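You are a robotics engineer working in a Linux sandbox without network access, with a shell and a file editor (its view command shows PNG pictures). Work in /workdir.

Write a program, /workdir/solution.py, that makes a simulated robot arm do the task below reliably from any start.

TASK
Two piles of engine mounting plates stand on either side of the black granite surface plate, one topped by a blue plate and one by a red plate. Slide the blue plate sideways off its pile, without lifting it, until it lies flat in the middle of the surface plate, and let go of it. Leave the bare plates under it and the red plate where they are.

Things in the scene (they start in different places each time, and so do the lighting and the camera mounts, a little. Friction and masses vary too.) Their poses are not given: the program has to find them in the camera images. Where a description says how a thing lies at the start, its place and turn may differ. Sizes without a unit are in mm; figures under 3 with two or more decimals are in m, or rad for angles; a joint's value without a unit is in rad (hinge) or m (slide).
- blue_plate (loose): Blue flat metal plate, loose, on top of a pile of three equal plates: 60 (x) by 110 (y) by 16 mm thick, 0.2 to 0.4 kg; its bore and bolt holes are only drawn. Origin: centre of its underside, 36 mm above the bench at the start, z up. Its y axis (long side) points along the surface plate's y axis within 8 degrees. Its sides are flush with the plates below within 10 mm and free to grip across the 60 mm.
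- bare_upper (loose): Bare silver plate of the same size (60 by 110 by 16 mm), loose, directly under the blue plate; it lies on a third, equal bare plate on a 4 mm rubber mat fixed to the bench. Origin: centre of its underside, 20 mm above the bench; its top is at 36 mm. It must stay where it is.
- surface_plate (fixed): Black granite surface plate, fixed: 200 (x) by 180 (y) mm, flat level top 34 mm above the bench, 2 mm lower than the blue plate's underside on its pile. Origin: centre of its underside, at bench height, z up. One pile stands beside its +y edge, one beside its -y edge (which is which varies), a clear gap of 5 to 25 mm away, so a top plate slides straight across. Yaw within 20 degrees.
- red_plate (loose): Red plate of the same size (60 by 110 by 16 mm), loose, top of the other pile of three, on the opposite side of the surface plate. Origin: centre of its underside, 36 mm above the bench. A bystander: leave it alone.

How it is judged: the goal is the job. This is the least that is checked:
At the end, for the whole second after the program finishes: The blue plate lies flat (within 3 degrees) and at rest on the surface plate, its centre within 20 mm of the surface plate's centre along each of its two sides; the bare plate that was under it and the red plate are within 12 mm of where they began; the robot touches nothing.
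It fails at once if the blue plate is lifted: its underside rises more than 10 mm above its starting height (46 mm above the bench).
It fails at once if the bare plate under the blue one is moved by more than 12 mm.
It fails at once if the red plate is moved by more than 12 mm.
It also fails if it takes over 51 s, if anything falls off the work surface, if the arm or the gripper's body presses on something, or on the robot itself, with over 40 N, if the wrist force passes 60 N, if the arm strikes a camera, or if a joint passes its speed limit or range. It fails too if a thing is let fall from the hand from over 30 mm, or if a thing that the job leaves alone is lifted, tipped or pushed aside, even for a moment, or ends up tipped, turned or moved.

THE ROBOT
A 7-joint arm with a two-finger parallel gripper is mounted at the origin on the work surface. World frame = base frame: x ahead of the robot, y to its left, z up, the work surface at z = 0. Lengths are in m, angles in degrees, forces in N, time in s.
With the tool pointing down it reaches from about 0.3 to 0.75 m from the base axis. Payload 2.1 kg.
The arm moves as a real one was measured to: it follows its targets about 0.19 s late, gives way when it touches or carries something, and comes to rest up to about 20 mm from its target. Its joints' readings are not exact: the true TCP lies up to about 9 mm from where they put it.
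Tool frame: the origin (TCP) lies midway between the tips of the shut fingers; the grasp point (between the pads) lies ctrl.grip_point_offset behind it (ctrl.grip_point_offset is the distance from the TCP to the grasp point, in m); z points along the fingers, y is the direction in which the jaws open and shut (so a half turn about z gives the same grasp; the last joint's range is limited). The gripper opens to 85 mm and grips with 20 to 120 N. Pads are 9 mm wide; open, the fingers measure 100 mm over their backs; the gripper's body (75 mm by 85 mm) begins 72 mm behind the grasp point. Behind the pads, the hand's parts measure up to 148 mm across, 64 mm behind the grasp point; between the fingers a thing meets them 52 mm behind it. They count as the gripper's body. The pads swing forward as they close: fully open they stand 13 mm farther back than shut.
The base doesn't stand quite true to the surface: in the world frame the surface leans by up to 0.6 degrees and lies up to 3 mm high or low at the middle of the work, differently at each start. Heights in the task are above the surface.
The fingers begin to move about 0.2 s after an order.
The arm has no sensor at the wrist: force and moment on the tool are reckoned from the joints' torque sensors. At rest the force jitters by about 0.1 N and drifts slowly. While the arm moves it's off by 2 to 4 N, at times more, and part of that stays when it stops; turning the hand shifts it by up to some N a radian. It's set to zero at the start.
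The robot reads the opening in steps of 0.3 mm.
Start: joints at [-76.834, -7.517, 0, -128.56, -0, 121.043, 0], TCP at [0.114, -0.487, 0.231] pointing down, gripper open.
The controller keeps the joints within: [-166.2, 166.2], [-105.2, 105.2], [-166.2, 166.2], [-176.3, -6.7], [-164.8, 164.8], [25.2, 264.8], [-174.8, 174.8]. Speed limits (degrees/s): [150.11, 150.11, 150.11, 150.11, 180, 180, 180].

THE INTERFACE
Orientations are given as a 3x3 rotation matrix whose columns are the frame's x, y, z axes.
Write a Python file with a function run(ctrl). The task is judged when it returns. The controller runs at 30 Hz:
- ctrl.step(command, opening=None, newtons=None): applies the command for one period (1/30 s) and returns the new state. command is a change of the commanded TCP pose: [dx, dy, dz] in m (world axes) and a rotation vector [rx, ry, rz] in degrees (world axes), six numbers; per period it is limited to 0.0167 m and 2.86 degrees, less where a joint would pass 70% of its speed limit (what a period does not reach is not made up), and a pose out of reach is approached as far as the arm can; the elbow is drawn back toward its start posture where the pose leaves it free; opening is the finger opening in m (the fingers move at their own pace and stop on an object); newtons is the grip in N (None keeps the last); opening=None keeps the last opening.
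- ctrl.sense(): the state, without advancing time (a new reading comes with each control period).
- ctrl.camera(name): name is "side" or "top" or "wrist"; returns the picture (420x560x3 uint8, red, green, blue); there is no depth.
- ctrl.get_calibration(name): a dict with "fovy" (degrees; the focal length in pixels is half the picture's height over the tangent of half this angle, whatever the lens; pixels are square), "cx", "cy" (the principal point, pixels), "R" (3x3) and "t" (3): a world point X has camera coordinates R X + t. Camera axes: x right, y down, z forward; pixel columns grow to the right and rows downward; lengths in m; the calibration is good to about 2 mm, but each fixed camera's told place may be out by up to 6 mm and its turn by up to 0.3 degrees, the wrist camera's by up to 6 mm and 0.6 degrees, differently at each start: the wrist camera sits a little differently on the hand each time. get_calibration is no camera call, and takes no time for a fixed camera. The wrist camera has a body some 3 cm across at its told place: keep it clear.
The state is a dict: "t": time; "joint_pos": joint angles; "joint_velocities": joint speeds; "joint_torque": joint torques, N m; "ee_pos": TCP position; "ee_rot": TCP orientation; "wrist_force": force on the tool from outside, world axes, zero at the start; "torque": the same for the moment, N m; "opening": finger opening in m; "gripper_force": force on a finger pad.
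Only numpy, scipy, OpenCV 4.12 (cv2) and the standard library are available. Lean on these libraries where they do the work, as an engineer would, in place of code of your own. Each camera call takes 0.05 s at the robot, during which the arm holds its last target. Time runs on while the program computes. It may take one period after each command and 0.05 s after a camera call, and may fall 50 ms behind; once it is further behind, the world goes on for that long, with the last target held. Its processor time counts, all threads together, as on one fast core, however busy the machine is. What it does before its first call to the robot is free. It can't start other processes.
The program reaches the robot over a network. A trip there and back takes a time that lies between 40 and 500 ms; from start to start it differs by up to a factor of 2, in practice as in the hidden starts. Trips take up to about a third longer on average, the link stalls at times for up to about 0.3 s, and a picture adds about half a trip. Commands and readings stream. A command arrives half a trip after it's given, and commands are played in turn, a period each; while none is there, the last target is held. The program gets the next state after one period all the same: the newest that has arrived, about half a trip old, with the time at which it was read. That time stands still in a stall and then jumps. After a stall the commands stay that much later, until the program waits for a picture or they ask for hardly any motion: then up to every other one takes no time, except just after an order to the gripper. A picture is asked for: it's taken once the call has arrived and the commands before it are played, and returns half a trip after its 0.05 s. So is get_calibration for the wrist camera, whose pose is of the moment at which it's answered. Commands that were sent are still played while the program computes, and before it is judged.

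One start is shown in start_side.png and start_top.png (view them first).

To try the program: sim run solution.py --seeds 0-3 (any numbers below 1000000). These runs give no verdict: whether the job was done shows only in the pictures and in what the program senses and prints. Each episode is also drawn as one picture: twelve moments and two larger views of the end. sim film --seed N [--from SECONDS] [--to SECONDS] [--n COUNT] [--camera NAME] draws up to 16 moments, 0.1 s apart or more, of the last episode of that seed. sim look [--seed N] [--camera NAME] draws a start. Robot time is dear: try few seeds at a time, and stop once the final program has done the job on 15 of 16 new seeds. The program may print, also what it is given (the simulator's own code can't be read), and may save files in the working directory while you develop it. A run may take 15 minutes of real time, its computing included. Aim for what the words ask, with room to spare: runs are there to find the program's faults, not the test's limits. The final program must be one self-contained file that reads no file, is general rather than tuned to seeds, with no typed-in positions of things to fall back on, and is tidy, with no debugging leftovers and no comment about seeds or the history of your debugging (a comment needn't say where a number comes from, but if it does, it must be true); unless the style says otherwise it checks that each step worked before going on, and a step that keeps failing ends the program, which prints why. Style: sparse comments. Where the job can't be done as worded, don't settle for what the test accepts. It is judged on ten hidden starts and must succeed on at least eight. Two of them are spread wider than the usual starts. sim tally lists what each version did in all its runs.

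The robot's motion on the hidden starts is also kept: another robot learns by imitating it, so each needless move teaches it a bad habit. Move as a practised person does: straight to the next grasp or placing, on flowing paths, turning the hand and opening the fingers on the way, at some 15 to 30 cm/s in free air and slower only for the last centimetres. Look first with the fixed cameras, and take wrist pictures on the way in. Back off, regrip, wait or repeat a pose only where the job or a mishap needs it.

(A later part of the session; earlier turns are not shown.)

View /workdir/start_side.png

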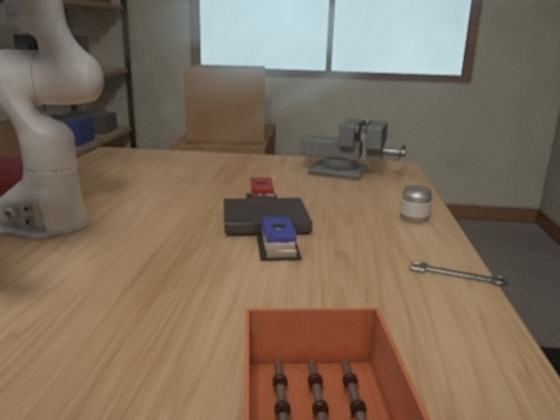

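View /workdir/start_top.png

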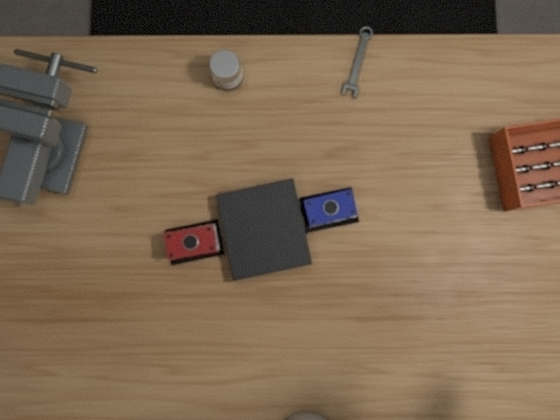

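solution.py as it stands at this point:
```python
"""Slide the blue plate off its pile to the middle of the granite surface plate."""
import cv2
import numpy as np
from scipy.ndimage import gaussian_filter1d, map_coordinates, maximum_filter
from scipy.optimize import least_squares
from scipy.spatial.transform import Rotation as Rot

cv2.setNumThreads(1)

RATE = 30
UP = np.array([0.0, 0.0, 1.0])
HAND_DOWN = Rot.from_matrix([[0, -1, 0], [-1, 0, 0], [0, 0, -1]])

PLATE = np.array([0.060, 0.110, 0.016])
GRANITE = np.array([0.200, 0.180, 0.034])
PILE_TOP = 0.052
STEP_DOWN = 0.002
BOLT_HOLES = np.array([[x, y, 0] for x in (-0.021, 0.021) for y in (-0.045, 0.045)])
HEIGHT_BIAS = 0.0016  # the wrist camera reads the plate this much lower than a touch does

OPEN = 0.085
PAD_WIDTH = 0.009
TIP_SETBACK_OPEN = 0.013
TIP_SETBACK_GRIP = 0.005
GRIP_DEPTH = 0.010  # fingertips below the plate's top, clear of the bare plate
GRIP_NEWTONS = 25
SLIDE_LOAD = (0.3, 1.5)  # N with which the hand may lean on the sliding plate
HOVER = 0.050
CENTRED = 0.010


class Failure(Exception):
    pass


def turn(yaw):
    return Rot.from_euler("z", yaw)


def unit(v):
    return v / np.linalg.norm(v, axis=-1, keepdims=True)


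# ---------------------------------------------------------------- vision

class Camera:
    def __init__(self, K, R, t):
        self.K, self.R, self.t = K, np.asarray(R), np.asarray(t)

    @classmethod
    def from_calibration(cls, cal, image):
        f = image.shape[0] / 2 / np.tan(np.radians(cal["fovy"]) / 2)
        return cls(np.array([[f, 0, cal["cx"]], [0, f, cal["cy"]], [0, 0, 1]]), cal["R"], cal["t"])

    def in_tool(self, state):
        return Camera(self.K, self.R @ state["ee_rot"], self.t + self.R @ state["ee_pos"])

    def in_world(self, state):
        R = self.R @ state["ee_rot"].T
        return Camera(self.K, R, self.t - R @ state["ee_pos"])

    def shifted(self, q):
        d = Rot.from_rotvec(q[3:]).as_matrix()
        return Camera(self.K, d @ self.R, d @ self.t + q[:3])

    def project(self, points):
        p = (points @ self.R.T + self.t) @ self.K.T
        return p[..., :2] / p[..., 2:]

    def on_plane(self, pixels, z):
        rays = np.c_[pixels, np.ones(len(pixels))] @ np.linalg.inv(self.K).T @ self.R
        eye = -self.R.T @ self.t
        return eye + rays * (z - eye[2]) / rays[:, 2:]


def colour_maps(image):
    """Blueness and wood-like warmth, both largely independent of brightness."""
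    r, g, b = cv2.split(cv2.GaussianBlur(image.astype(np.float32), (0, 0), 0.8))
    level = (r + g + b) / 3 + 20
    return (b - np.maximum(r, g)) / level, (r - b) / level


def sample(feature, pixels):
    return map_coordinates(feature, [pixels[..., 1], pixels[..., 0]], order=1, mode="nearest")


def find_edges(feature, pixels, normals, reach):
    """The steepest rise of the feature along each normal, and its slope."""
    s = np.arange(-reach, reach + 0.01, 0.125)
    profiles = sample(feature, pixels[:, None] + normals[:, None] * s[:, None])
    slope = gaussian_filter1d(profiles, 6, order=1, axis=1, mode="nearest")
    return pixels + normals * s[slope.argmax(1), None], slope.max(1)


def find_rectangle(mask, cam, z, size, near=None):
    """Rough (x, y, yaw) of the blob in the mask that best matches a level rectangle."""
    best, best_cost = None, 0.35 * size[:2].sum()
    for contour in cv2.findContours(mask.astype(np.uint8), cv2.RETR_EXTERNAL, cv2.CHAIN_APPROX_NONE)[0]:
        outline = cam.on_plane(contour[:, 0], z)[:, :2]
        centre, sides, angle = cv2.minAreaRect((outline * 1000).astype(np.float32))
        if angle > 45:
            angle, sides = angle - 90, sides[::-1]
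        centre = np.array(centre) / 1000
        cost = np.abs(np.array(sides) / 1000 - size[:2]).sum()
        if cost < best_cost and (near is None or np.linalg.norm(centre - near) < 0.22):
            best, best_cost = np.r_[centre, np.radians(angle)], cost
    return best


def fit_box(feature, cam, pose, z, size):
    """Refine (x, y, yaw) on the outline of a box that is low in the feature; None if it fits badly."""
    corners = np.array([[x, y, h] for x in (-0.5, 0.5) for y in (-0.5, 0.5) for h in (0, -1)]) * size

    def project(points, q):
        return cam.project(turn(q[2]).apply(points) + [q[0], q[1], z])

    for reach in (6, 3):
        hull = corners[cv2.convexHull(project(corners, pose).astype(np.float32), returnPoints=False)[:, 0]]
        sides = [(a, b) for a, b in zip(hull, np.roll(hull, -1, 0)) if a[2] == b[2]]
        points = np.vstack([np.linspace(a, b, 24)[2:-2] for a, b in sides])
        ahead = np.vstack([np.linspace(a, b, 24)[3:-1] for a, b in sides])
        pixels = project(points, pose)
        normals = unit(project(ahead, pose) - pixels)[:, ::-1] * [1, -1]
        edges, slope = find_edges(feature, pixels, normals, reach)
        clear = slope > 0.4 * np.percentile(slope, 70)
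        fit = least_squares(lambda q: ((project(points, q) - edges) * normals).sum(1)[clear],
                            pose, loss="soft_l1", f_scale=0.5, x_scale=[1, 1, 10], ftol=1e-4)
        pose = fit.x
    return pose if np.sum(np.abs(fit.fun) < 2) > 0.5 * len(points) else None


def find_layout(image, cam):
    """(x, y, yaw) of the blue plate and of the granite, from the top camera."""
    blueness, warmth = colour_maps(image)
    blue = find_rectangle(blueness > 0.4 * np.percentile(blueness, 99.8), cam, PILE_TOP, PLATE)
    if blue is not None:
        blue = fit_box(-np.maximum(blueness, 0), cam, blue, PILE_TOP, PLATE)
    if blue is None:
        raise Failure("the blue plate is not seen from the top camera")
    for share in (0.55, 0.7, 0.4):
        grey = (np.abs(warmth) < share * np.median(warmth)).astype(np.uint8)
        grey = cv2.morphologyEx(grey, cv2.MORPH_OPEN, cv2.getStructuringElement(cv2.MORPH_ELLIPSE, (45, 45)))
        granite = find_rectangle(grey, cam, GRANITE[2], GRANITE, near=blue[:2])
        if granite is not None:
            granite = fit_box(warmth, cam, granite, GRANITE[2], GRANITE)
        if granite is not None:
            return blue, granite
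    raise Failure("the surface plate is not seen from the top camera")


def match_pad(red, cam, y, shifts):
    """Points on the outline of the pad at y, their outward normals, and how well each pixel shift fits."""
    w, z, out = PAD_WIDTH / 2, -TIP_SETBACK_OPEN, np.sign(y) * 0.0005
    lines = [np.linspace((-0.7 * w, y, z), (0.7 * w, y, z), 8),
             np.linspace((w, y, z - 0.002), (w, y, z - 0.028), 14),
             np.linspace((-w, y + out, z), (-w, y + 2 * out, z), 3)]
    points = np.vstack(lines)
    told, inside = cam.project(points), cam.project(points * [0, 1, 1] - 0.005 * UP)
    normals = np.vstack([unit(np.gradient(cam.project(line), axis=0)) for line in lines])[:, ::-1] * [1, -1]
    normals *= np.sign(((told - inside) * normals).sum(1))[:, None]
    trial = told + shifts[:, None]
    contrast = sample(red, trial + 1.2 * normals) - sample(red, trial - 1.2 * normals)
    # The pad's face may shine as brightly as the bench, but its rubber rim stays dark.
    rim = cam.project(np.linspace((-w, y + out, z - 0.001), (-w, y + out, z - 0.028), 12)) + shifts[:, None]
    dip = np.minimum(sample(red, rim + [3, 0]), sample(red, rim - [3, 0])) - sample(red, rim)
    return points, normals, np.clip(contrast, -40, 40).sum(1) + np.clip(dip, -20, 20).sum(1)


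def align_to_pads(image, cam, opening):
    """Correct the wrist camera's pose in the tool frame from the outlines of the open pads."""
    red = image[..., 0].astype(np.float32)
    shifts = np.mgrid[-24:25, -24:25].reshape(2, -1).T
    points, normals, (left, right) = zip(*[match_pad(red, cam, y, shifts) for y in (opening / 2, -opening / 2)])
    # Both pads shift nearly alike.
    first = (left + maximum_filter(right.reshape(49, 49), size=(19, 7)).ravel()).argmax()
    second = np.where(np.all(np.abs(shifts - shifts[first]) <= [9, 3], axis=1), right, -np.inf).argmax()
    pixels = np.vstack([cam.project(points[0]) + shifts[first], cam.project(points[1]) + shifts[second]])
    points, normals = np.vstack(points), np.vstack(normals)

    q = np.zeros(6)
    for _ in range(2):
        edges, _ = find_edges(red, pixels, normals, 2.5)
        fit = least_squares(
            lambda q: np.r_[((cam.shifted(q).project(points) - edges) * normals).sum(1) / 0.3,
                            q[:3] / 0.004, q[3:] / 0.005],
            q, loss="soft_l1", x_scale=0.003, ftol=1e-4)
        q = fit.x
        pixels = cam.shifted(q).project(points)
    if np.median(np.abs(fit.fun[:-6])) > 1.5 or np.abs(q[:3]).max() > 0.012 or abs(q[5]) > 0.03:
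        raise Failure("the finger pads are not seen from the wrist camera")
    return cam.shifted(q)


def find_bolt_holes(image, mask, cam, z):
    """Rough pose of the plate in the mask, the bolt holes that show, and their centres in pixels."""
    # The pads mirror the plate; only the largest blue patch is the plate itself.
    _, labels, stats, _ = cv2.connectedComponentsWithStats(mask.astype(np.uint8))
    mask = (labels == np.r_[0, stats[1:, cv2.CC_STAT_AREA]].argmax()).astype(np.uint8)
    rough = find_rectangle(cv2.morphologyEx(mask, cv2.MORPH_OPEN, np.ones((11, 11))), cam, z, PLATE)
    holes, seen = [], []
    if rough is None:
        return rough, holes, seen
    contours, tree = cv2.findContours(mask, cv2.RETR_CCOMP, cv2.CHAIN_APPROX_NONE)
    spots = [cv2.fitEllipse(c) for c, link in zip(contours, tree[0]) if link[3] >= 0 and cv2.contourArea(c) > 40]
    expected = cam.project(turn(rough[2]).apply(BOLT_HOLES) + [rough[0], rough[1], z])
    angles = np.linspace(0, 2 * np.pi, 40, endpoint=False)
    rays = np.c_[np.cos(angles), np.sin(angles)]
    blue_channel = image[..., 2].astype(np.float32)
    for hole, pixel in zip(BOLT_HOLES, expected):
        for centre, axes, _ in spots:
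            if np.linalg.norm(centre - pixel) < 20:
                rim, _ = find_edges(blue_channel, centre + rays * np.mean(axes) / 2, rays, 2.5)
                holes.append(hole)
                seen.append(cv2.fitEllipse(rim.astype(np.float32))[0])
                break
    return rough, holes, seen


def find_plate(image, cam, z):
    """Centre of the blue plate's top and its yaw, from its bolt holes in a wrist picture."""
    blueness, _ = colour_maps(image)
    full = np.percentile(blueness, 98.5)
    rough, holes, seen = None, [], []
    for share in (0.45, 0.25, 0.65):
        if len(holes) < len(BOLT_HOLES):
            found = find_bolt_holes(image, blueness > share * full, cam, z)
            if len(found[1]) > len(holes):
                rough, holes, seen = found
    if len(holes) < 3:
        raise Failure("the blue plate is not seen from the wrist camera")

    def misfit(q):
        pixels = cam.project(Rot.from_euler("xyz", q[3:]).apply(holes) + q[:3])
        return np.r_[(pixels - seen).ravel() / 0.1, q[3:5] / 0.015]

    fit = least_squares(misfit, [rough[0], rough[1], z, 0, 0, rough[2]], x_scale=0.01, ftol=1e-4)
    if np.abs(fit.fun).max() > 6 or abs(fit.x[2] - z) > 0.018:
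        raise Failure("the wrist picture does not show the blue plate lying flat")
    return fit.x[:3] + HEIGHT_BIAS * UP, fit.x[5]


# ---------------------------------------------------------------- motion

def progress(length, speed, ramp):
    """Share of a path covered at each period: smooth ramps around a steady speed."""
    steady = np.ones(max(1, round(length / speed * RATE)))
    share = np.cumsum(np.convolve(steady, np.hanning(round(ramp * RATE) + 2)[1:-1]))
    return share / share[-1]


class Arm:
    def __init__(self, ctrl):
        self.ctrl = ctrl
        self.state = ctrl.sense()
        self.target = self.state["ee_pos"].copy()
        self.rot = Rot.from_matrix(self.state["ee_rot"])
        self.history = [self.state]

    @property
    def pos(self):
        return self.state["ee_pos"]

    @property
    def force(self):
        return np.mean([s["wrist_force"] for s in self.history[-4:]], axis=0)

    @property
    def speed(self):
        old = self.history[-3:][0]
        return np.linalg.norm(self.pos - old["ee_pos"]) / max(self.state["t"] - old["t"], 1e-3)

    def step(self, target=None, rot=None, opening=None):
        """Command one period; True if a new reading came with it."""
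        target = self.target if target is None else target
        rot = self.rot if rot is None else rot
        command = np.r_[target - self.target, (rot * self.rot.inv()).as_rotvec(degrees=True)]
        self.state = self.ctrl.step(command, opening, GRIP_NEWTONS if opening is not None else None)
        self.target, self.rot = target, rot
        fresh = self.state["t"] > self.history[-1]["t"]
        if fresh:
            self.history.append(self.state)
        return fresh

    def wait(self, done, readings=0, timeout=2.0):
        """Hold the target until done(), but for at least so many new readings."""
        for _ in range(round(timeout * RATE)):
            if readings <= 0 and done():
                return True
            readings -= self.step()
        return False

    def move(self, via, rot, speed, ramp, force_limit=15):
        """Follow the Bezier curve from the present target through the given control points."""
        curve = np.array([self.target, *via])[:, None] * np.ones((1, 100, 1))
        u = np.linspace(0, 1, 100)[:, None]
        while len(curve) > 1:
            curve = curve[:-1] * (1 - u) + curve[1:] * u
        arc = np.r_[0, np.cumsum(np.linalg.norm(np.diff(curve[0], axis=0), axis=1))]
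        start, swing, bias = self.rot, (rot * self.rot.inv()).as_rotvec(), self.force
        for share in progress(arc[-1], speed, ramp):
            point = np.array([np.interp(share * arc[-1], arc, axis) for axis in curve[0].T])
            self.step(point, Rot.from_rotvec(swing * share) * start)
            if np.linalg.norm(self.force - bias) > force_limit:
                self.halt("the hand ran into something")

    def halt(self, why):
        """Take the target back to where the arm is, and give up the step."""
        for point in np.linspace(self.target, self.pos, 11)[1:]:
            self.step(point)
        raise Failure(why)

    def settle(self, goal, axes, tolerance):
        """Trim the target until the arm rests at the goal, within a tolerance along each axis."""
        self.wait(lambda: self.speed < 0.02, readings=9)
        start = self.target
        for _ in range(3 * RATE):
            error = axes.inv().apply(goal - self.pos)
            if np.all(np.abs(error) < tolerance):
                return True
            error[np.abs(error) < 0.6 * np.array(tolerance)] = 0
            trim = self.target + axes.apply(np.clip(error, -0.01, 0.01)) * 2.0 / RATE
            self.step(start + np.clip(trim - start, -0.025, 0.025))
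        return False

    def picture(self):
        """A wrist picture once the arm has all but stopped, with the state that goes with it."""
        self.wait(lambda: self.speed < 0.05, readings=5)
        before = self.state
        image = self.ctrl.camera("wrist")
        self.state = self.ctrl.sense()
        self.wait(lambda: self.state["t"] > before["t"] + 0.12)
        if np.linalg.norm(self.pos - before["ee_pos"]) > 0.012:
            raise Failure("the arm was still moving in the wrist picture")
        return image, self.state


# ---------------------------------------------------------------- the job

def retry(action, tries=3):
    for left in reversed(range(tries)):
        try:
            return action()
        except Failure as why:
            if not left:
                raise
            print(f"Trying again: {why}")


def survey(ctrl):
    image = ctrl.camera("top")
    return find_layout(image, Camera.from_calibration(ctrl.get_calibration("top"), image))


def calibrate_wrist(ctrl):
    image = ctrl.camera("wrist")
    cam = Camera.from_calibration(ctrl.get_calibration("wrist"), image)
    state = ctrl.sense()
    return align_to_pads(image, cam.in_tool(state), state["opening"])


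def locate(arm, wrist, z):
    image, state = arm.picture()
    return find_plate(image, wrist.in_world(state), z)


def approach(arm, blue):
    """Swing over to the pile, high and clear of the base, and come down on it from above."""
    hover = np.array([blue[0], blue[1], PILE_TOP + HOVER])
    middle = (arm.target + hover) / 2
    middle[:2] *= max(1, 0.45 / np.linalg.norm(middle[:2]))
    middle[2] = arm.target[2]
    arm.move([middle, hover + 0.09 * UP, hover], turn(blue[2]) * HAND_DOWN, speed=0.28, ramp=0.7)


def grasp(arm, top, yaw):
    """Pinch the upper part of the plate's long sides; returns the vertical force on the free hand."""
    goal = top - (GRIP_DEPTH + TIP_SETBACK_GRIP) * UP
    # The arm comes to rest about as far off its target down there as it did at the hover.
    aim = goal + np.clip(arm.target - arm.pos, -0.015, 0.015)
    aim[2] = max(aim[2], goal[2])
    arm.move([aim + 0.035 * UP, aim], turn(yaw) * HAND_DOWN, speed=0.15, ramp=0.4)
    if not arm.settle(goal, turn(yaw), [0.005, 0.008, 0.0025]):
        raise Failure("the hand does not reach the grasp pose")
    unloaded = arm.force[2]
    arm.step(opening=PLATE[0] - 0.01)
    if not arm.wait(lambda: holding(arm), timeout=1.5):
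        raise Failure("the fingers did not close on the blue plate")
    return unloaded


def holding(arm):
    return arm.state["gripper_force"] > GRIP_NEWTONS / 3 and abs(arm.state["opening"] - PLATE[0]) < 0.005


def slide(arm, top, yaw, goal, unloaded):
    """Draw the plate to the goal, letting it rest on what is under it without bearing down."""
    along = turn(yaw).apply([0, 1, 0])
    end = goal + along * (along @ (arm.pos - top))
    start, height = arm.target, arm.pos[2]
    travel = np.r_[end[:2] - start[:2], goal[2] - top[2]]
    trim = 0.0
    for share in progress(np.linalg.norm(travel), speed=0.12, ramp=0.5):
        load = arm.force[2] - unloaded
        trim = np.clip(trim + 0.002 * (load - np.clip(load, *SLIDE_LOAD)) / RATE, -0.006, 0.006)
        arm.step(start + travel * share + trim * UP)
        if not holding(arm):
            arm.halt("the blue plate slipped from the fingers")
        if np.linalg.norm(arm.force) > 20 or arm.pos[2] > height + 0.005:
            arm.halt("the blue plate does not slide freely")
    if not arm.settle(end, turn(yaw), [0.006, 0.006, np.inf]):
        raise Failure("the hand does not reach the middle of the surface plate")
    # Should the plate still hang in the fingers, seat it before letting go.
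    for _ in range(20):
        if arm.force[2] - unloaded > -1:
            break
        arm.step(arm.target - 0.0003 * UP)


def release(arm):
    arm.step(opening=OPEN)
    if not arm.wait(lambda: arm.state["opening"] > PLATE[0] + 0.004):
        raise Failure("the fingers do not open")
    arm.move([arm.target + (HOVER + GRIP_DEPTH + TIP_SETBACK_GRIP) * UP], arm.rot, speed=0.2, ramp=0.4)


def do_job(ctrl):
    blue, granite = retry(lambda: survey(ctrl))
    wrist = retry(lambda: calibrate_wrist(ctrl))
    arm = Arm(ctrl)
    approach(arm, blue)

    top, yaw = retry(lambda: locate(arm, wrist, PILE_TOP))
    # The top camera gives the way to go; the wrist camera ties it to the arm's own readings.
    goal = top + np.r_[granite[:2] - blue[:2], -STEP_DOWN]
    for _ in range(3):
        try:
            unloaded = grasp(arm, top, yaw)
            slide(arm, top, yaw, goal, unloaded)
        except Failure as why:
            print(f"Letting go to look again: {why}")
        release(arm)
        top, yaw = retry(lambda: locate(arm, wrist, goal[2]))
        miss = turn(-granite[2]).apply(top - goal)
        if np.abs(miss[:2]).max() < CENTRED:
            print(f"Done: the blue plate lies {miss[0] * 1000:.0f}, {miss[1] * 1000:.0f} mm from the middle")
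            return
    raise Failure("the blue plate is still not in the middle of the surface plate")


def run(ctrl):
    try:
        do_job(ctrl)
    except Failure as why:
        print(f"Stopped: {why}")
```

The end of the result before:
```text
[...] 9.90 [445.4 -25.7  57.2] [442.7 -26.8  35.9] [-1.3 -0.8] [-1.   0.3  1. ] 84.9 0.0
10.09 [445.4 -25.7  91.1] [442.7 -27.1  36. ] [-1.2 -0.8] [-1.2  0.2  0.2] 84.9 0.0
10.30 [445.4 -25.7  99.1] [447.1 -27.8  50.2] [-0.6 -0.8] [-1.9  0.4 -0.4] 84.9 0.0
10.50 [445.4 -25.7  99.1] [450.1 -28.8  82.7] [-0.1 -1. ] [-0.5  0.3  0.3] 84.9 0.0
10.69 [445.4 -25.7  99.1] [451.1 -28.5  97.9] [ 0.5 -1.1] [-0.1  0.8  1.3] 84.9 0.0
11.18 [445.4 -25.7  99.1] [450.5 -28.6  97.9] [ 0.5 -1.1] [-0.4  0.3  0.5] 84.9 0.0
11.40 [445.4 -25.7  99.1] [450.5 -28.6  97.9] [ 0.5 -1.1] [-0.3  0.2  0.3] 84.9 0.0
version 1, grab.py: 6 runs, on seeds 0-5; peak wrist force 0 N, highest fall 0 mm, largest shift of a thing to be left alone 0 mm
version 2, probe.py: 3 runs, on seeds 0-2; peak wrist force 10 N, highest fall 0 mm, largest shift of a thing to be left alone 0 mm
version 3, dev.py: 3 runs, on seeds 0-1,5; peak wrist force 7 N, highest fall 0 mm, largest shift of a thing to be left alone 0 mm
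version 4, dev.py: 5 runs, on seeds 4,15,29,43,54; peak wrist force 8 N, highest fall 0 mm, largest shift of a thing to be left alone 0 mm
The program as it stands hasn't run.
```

```bash
cd /workdir; python3 - <<'E'
s=open('solution.py').read()
a="        if arm.force[2] - unloaded > -1:\n"
assert a in s
s=s.replace(a,"        if arm.pos[2] < height - STEP_DOWN / 2 or arm.force[2] - unloaded > -1:\n")
open('solution.py','w').write(s)
E
cat > chk.py <<'E'
import pickle,sys,glob
from solution import *
np.set_printoptions(precision=1,suppress=True,linewidth=200)
T=[]
for f in sorted(glob.glob('data/r*.pkl')+glob.glob('old/r*.pkl')):
    log,pics,cals=pickle.load(open(f,'rb'))
    w=align_to_pads(pics[1][1],Camera.from_calibration(cals[1][0],pics[1][1]).in_tool(cals[1][1]),pics[1][3]['opening'])
    b,g=find_layout(pics[0][1],Camera.from_calibration(cals[0][0],pics[0][1]))
    c0=w.in_world(pics[2][3]); p0,y0=find_plate(pics[2][1],c0,PILE_TOP)
    im=pics[-2][1]; c=w.in_world(pics[-2][3]); p,y=find_plate(im,c,PILE_TOP)
    q=fit_box(colour_maps(im)[1],c,np.r_[p[:2],g[2]],p[2]-.0176,GRANITE)
    print(f,None if q is None else turn(-q[2]).apply(np.r_[p[:2]-q[:2],0])[:2]*1e3)
    # the pile seen before and after, rectified to the bare plate's top
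    u,v=np.meshgrid(np.arange(-55,55,.5),np.arange(85,-85,-.5)); X=turn(y0).apply(np.c_[u.ravel(),v.ravel(),u.ravel()*0]/1e3)+p0-.0176*UP
    col=[]
    for cc,ii in((c0,pics[2][1]),(c,im)):
        m=cc.project(X).reshape(*u.shape,2).astype(np.float32); z=cv2.remap(ii[:,:,::-1].copy(),m,None,cv2.INTER_LINEAR); cv2.rectangle(z,(50,60),(170,280),(0,255,0)); col.append(z)
    T.append(np.vstack(col))
cv2.imwrite('z.png',np.hstack(T))
E
python3 chk.py
cat solution.py > dev.py; cat >> dev.py <<'E'

_approach,_slide,_n=approach,slide,[0]
def approach(arm,blue):
    _approach(arm,blue+[0.02*np.sign(blue[1]),0.012,0.05])
def slide(arm,top,yaw,goal,unl):
    _n[0]+=1
    _slide(arm,top,yaw,goal+([.015,.02,0] if _n[0]==1 else 0),unl)
E
sim run dev.py --seeds 2,11
```

View /workdir/z.png

```text
data/r21883822.pkl [ 0.1 -3.9]
data/r21884164.pkl [-1.9  0.2]
data/r21884740.pkl [-0.2 -2.2]
data/r21886057.pkl [0.9 0. ]
data/r21894365.pkl [-3.  -0.1]
old/r21464959.pkl [-3.  -4.8]
old/r21465348.pkl [3.6 1.2]
old/r21465685.pkl [ 3.3 -3.6]
seed 2: ran (17.31 s)
  peaks (forces smoothed over 0.04 s; joint_speed as a share of its limit): {'wrist_N': 7.53, 'joint_speed': 0.31}
  printed:
    Done: the blue plate lies -1, 2 mm from the middle
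seed 11: ran (18.01 s)
  peaks (forces smoothed over 0.04 s; joint_speed as a share of its limit): {'wrist_N': 7.4, 'joint_speed': 0.36}
  printed:
    Done: the blue plate lies 4, 6 mm from the middle
seed 2 drawn, picture: /workdir/pics/film_19_2.png
seed 11 drawn, picture: /workdir/pics/film_19_11.png
2 run
```

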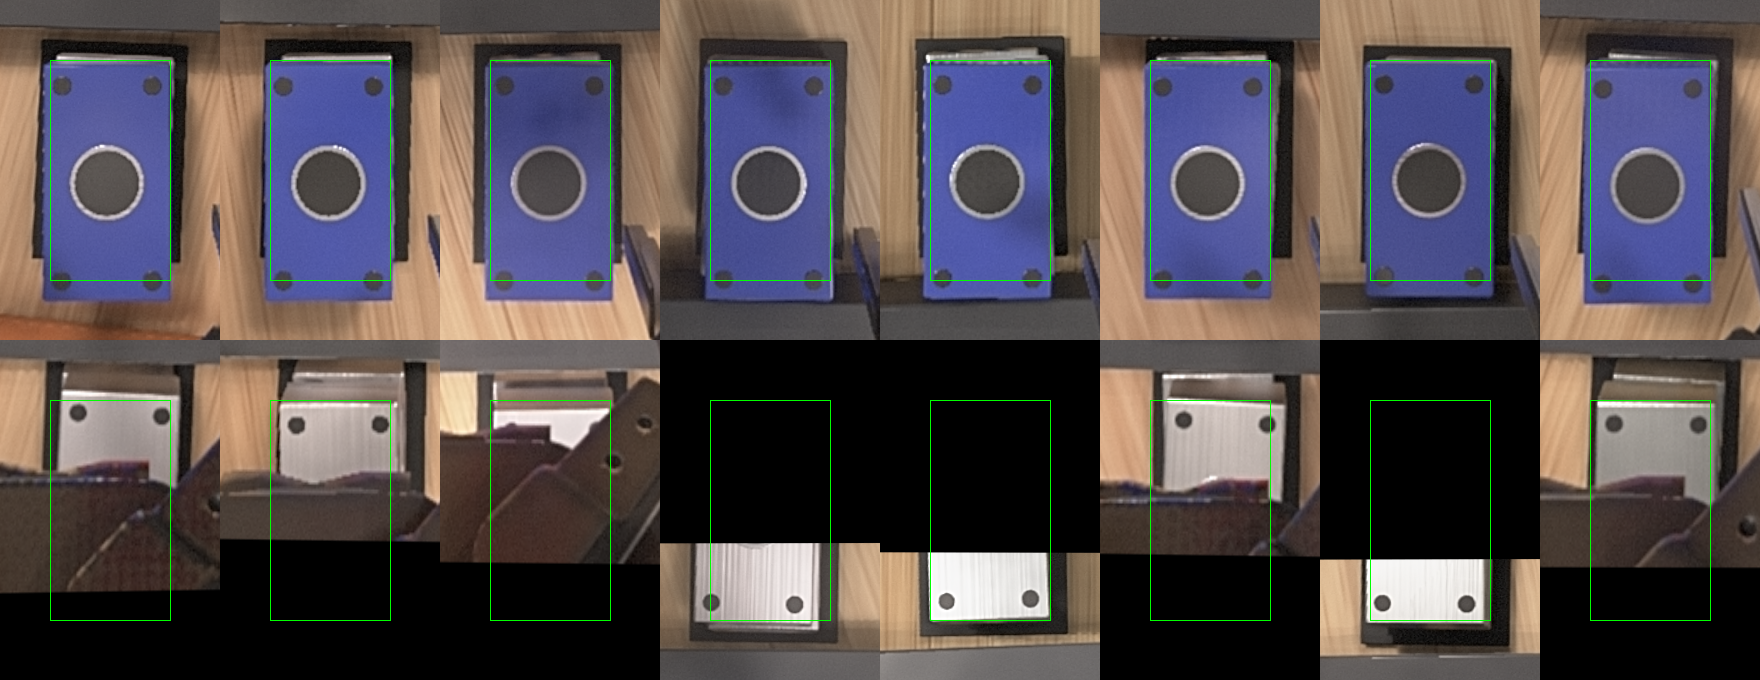

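```bash
cd /workdir; sed -n '225,420p' solution.py; sim run solution.py --seeds 1000-1007
```

```text
        if len(holes) < len(BOLT_HOLES):
            found = find_bolt_holes(image, blueness > share * full, cam, z)
            if len(found[1]) > len(holes):
                rough, holes, seen = found
    if len(holes) < 3:
        raise Failure("the blue plate is not seen from the wrist camera")

    def misfit(q):
        pixels = cam.project(Rot.from_euler("xyz", q[3:]).apply(holes) + q[:3])
        return np.r_[(pixels - seen).ravel() / 0.1, q[3:5] / 0.015]

    fit = least_squares(misfit, [rough[0], rough[1], z, 0, 0, rough[2]], x_scale=0.01, ftol=1e-4)
    if np.abs(fit.fun).max() > 6 or abs(fit.x[2] - z) > 0.018:
        raise Failure("the wrist picture does not show the blue plate lying flat")
    return fit.x[:3] + HEIGHT_BIAS * UP, fit.x[5]


# ---------------------------------------------------------------- motion

def progress(length, speed, ramp):
    """Share of a path covered at each period: smooth ramps around a steady speed."""
    steady = np.ones(max(1, round(length / speed * RATE)))
    share = np.cumsum(np.convolve(steady, np.hanning(round(ramp * RATE) + 2)[1:-1]))
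    return share / share[-1]


class Arm:
    def __init__(self, ctrl):
        self.ctrl = ctrl
        self.state = ctrl.sense()
        self.target = self.state["ee_pos"].copy()
        self.rot = Rot.from_matrix(self.state["ee_rot"])
        self.history = [self.state]

    @property
    def pos(self):
        return self.state["ee_pos"]

    @property
    def force(self):
        return np.mean([s["wrist_force"] for s in self.history[-4:]], axis=0)

    @property
    def speed(self):
        old = self.history[-3:][0]
        return np.linalg.norm(self.pos - old["ee_pos"]) / max(self.state["t"] - old["t"], 1e-3)

    def step(self, target=None, rot=None, opening=None):
        """Command one period; True if a new reading came with it."""
        target = self.target if target is None else target
        rot = self.rot if rot is None else rot
        command = np.r_[target - self.target, (rot * self.rot.inv()).as_rotvec(degrees=True)]
        self.state = self.ctrl.step(command, opening, GRIP_NEWTONS if opening is not None else None)
        self.target, self.rot = target, rot
        fresh = self.state["t"] > self.history[-1]["t"]
        if fresh:
            self.history.append(self.state)
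        return fresh

    def wait(self, done, readings=0, timeout=2.0):
        """Hold the target until done(), but for at least so many new readings."""
        for _ in range(round(timeout * RATE)):
            if readings <= 0 and done():
                return True
            readings -= self.step()
        return False

    def move(self, via, rot, speed, ramp, force_limit=15):
        """Follow the Bezier curve from the present target through the given control points."""
        curve = np.array([self.target, *via])[:, None] * np.ones((1, 100, 1))
        u = np.linspace(0, 1, 100)[:, None]
        while len(curve) > 1:
            curve = curve[:-1] * (1 - u) + curve[1:] * u
        arc = np.r_[0, np.cumsum(np.linalg.norm(np.diff(curve[0], axis=0), axis=1))]
        start, swing, bias = self.rot, (rot * self.rot.inv()).as_rotvec(), self.force
        for share in progress(arc[-1], speed, ramp):
            point = np.array([np.interp(share * arc[-1], arc, axis) for axis in curve[0].T])
            self.step(point, Rot.from_rotvec(swing * share) * start)
            if np.linalg.norm(self.force - bias) > force_limit:
                self.halt("the hand ran into something")

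    def halt(self, why):
        """Take the target back to where the arm is, and give up the step."""
        for point in np.linspace(self.target, self.pos, 11)[1:]:
            self.step(point)
        raise Failure(why)

    def settle(self, goal, axes, tolerance):
        """Trim the target until the arm rests at the goal, within a tolerance along each axis."""
        self.wait(lambda: self.speed < 0.02, readings=9)
        start = self.target
        for _ in range(3 * RATE):
            error = axes.inv().apply(goal - self.pos)
            if np.all(np.abs(error) < tolerance):
                return True
            error[np.abs(error) < 0.6 * np.array(tolerance)] = 0
            trim = self.target + axes.apply(np.clip(error, -0.01, 0.01)) * 2.0 / RATE
            self.step(start + np.clip(trim - start, -0.025, 0.025))
        return False

    def picture(self):
        """A wrist picture once the arm has all but stopped, with the state that goes with it."""
        self.wait(lambda: self.speed < 0.05, readings=5)
        before = self.state
        image = self.ctrl.camera("wrist")
        self.state = self.ctrl.sense()
        self.wait(lambda: self.state["t"] > before["t"] + 0.12)
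        if np.linalg.norm(self.pos - before["ee_pos"]) > 0.012:
            raise Failure("the arm was still moving in the wrist picture")
        return image, self.state


# ---------------------------------------------------------------- the job

def retry(action, tries=3):
    for left in reversed(range(tries)):
        try:
            return action()
        except Failure as why:
            if not left:
                raise
            print(f"Trying again: {why}")


def survey(ctrl):
    image = ctrl.camera("top")
    return find_layout(image, Camera.from_calibration(ctrl.get_calibration("top"), image))


def calibrate_wrist(ctrl):
    image = ctrl.camera("wrist")
    cam = Camera.from_calibration(ctrl.get_calibration("wrist"), image)
    state = ctrl.sense()
    return align_to_pads(image, cam.in_tool(state), state["opening"])


def locate(arm, wrist, z):
    image, state = arm.picture()
    return find_plate(image, wrist.in_world(state), z)


def approach(arm, blue):
    """Swing over to the pile, high and clear of the base, and come down on it from above."""
    hover = np.array([blue[0], blue[1], PILE_TOP + HOVER])
    middle = (arm.target + hover) / 2
    middle[:2] *= max(1, 0.45 / np.linalg.norm(middle[:2]))
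    middle[2] = arm.target[2]
    arm.move([middle, hover + 0.09 * UP, hover], turn(blue[2]) * HAND_DOWN, speed=0.28, ramp=0.7)


def grasp(arm, top, yaw):
    """Pinch the upper part of the plate's long sides; returns the vertical force on the free hand."""
    goal = top - (GRIP_DEPTH + TIP_SETBACK_GRIP) * UP
    # The arm comes to rest about as far off its target down there as it did at the hover.
    aim = goal + np.clip(arm.target - arm.pos, -0.015, 0.015)
    aim[2] = max(aim[2], goal[2])
    arm.move([aim + 0.035 * UP, aim], turn(yaw) * HAND_DOWN, speed=0.15, ramp=0.4)
    if not arm.settle(goal, turn(yaw), [0.005, 0.008, 0.0025]):
        raise Failure("the hand does not reach the grasp pose")
    unloaded = arm.force[2]
    arm.step(opening=PLATE[0] - 0.01)
    if not arm.wait(lambda: holding(arm), timeout=1.5):
        raise Failure("the fingers did not close on the blue plate")
    return unloaded


def holding(arm):
    return arm.state["gripper_force"] > GRIP_NEWTONS / 3 and abs(arm.state["opening"] - PLATE[0]) < 0.005


def slide(arm, top, yaw, goal, unloaded):
    """Draw the plate to the goal, letting it rest on what is under it without bearing down."""
    along = turn(yaw).apply([0, 1, 0])
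    end = goal + along * (along @ (arm.pos - top))
    start, height = arm.target, arm.pos[2]
    travel = np.r_[end[:2] - start[:2], goal[2] - top[2]]
    trim = 0.0
    for share in progress(np.linalg.norm(travel), speed=0.12, ramp=0.5):
        load = arm.force[2] - unloaded
        trim = np.clip(trim + 0.002 * (load - np.clip(load, *SLIDE_LOAD)) / RATE, -0.006, 0.006)
        arm.step(start + travel * share + trim * UP)
        if not holding(arm):
            arm.halt("the blue plate slipped from the fingers")
        if np.linalg.norm(arm.force) > 20 or arm.pos[2] > height + 0.005:
            arm.halt("the blue plate does not slide freely")
    if not arm.settle(end, turn(yaw), [0.006, 0.006, np.inf]):
        raise Failure("the hand does not reach the middle of the surface plate")
    # Should the plate still hang in the fingers, seat it before letting go.
    for _ in range(20):
        if arm.pos[2] < height - STEP_DOWN / 2 or arm.force[2] - unloaded > -1:
            break
        arm.step(arm.target - 0.0003 * UP)


def release(arm):
    arm.step(opening=OPEN)
seed 1000: ran (11.37 s)
  peaks (forces smoothed over 0.04 s; joint_speed as a share of its limit): {'wrist_N': 7.16, 'joint_speed': 0.29}
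  printed:
    Done: the blue plate lies 0, -4 mm from the middle
seed 1001: ran (12.27 s)
  peaks (forces smoothed over 0.04 s; joint_speed as a share of its limit): {'wrist_N': 5.91, 'joint_speed': 0.24}
  printed:
    Done: the blue plate lies 4, -3 mm from the middle
seed 1002: ran (12.44 s)
  peaks (forces smoothed over 0.04 s; joint_speed as a share of its limit): {'wrist_N': 6.57, 'joint_speed': 0.29}
  printed:
    Done: the blue plate lies 3, -3 mm from the middle
seed 1003: ran (11.69 s)
  peaks (forces smoothed over 0.04 s; joint_speed as a share of its limit): {'wrist_N': 6.35, 'joint_speed': 0.24}
  printed:
    Done: the blue plate lies 3, 0 mm from the middle
seed 1004: ran (11.97 s)
  peaks (forces smoothed over 0.04 s; joint_speed as a share of its limit): {'wrist_N': 6.77, 'joint_speed': 0.3}
  printed:
    Done: the blue plate lies 3, -1 mm from the middle
seed 1005: ran (11.8 s)
  peaks (forces smoothed over 0.04 s; joint_speed as a share of its limit): {'wrist_N': 7.06, 'joint_speed': 0.35}
  printed:
    Done: the blue plate lies 0, -1 mm from the middle
seed 1006: ran (11.77 s)
  peaks (forces smoothed over 0.04 s; joint_speed as a share of its limit): {'wrist_N': 6.06, 'joint_speed': 0.27}
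  printed:
    Done: the blue plate lies 1, -2 mm from the middle
seed 1007: ran (12.52 s)
  peaks (forces smoothed over 0.04 s; joint_speed as a share of its limit): {'wrist_N': 5.76, 'joint_speed': 0.3}
  printed:
    Done: the blue plate lies 4, -1 mm from the middle
seed 1000 drawn, picture: /workdir/pics/film_27_1000.png
seed 1001 drawn, picture: /workdir/pics/film_27_1001.png
seed 1002 drawn, picture: /workdir/pics/film_27_1002.png
seed 1003 drawn, picture: /workdir/pics/film_27_1003.png
seed 1004 drawn, picture: /workdir/pics/film_27_1004.png
seed 1005 drawn, picture: /workdir/pics/film_27_1005.png
seed 1006 drawn, picture: /workdir/pics/film_27_1006.png
seed 1007 drawn, picture: /workdir/pics/film_27_1007.png
8 run
```

```bash
cd /workdir; sim run solution.py --seeds 1008-1015 | grep -v drawn; sim tally; python3 - <<'E'
import cv2,glob,numpy as np
T=[cv2.resize(cv2.imread(glob.glob('pics/film_*_%d.png'%s)[0])[675:],(640,240),interpolation=cv2.INTER_AREA) for s in range(1000,1016)]
T+= [T[0]*0]*2
cv2.imwrite('z.png',np.vstack([np.hstack(T[i:i+3]) for i in range(0,18,3)]))
E
sim film --seed 1009 --from 5.5 --to 10 --n 12 --camera side
```

View /workdir/z.png

```text
seed 1008: ran (12.25 s)
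  peaks (forces smoothed over 0.04 s; joint_speed as a share of its limit): {'wrist_N': 7.37, 'joint_speed': 0.3}
  printed:
    Done: the blue plate lies 2, -1 mm from the middle
seed 1009: ran (11.44 s)
  peaks (forces smoothed over 0.04 s; joint_speed as a share of its limit): {'wrist_N': 6.61, 'joint_speed': 0.27}
  printed:
    Done: the blue plate lies 2, -2 mm from the middle
seed 1010: ran (12.54 s)
  peaks (forces smoothed over 0.04 s; joint_speed as a share of its limit): {'wrist_N': 7.37, 'joint_speed': 0.25}
  printed:
    Done: the blue plate lies 1, 0 mm from the middle
seed 1011: ran (13.33 s, 0.05 s of it while the program computed)
  peaks (forces smoothed over 0.04 s; joint_speed as a share of its limit): {'wrist_N': 6.19, 'joint_speed': 0.32}
  printed:
    Done: the blue plate lies 2, -1 mm from the middle
seed 1012: ran (12.87 s)
  peaks (forces smoothed over 0.04 s; joint_speed as a share of its limit): {'wrist_N': 7.22, 'joint_speed': 0.27}
  printed:
    Done: the blue plate lies 2, 0 mm from the middle
seed 1013: ran (11.87 s)
  peaks (forces smoothed over 0.04 s; joint_speed as a share of its limit): {'wrist_N': 5.92, 'joint_speed': 0.23}
  printed:
    Done: the blue plate lies 5, -2 mm from the middle
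seed 1014: ran (12.39 s)
  peaks (forces smoothed over 0.04 s; joint_speed as a share of its limit): {'wrist_N': 6.6, 'joint_speed': 0.29}
  printed:
    Done: the blue plate lies -0, -1 mm from the middle
seed 1015: ran (11.8 s)
  peaks (forces smoothed over 0.04 s; joint_speed as a share of its limit): {'wrist_N': 6.88, 'joint_speed': 0.28}
  printed:
    Done: the blue plate lies -3, -4 mm from the middle
8 run
version 1, grab.py: 6 runs, on seeds 0-5; peak wrist force 0 N, highest fall 0 mm, largest shift of a thing to be left alone 0 mm
version 2, probe.py: 3 runs, on seeds 0-2; peak wrist force 10 N, highest fall 0 mm, largest shift of a thing to be left alone 0 mm
version 3, dev.py: 3 runs, on seeds 0-1,5; peak wrist force 7 N, highest fall 0 mm, largest shift of a thing to be left alone 0 mm
version 4, dev.py: 5 runs, on seeds 4,15,29,43,54; peak wrist force 8 N, highest fall 0 mm, largest shift of a thing to be left alone 0 mm
version 5, dev.py: 2 runs, on seeds 2,11; peak wrist force 8 N, highest fall 0 mm, largest shift of a thing to be left alone 0 mm
version 6, solution.py as it stands: 16 runs, on seeds 1000-1015; peak wrist force 7 N, highest fall 0 mm, largest shift of a thing to be left alone 0 mm
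picture: /workdir/pics/part_0_1009.png
```

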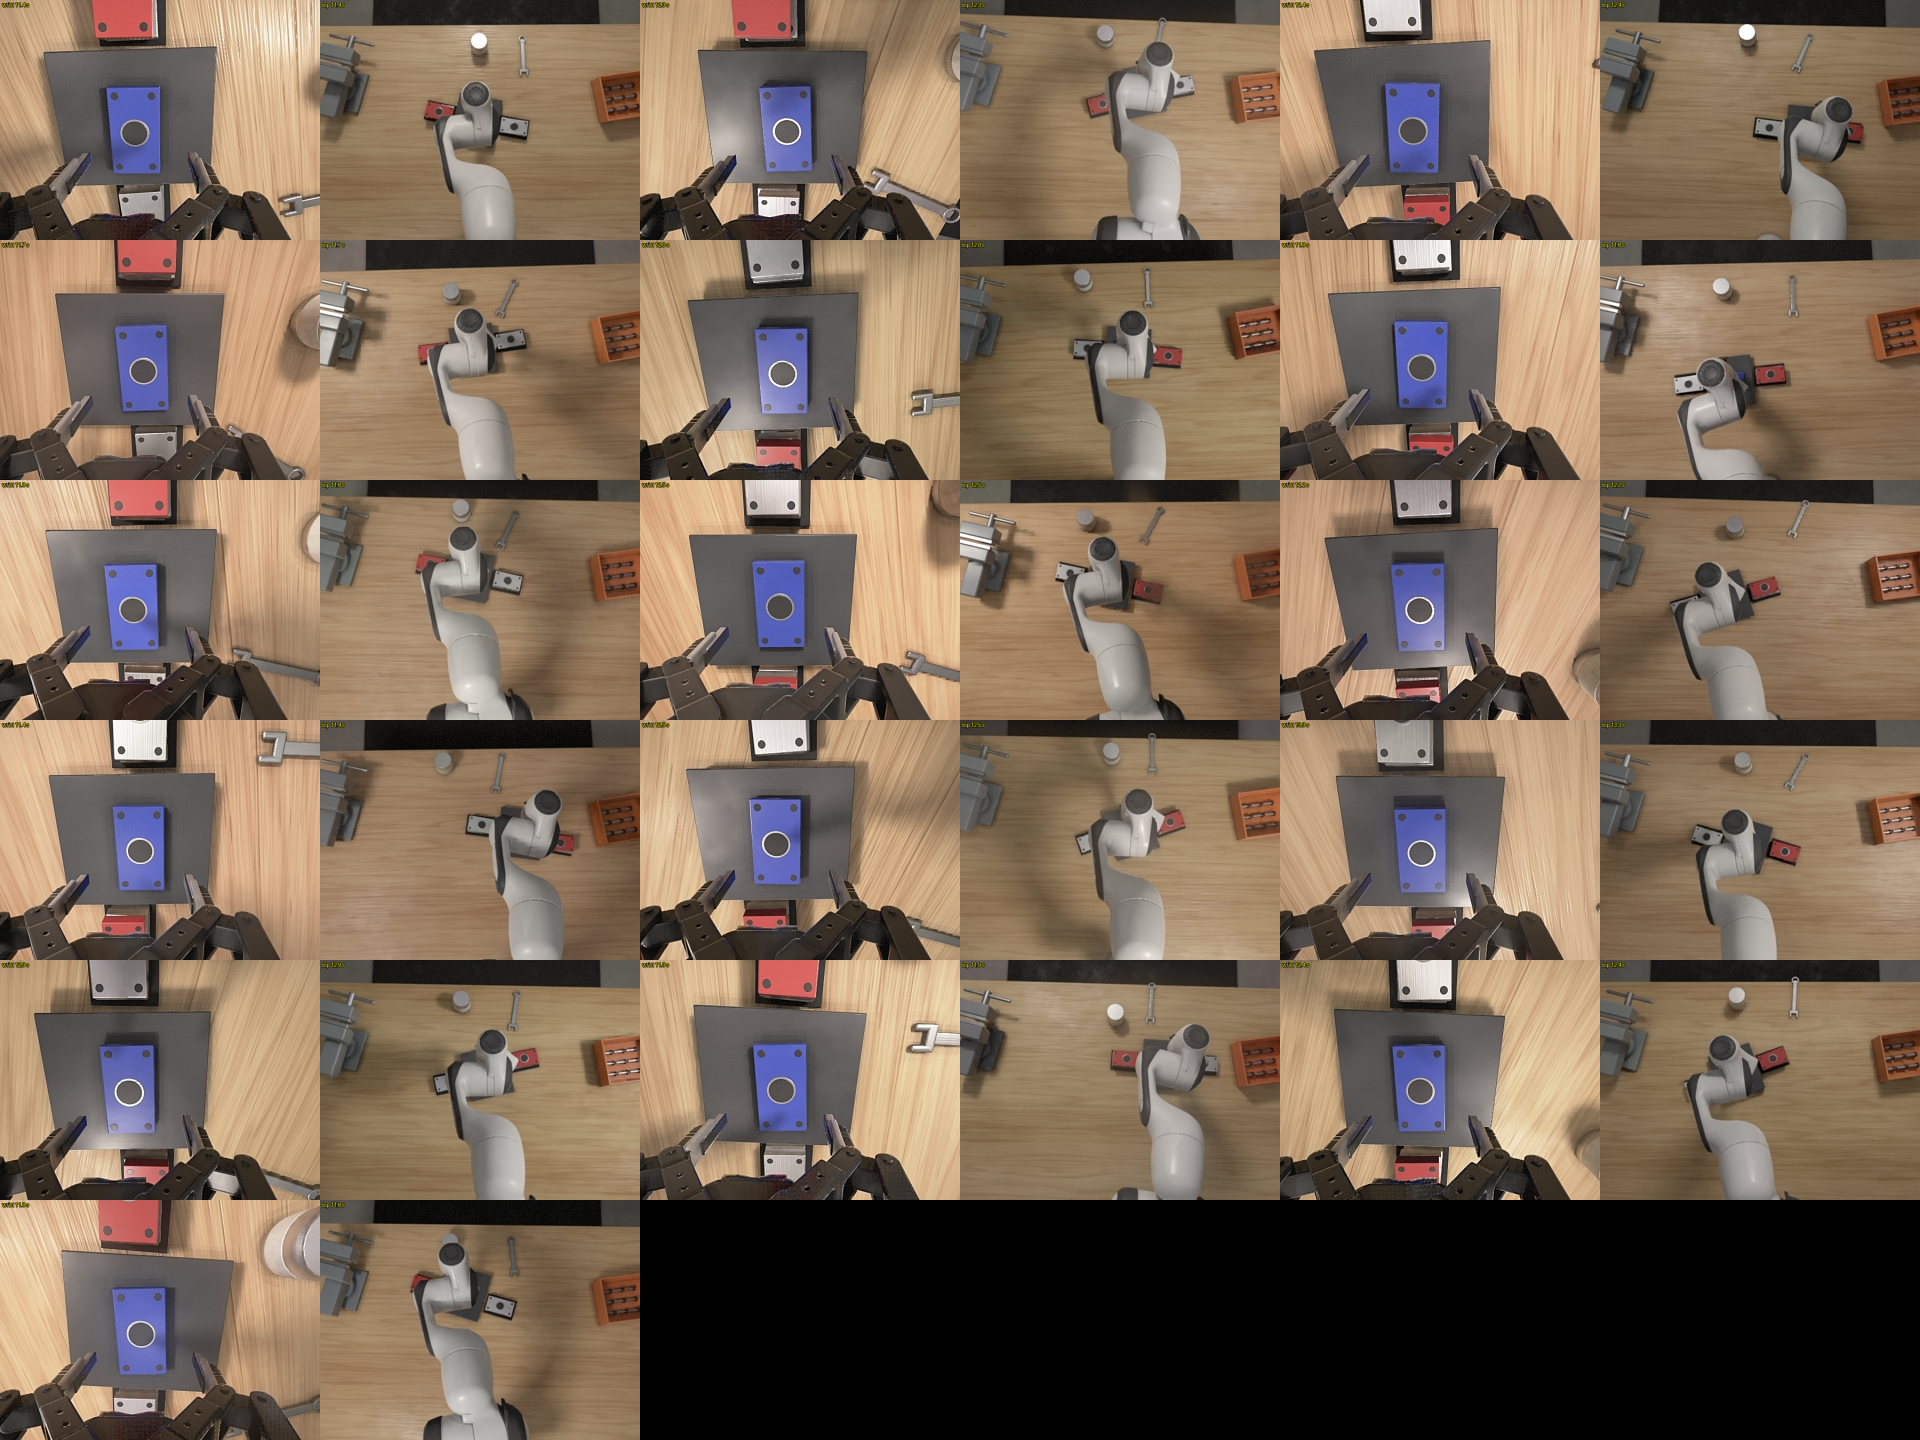

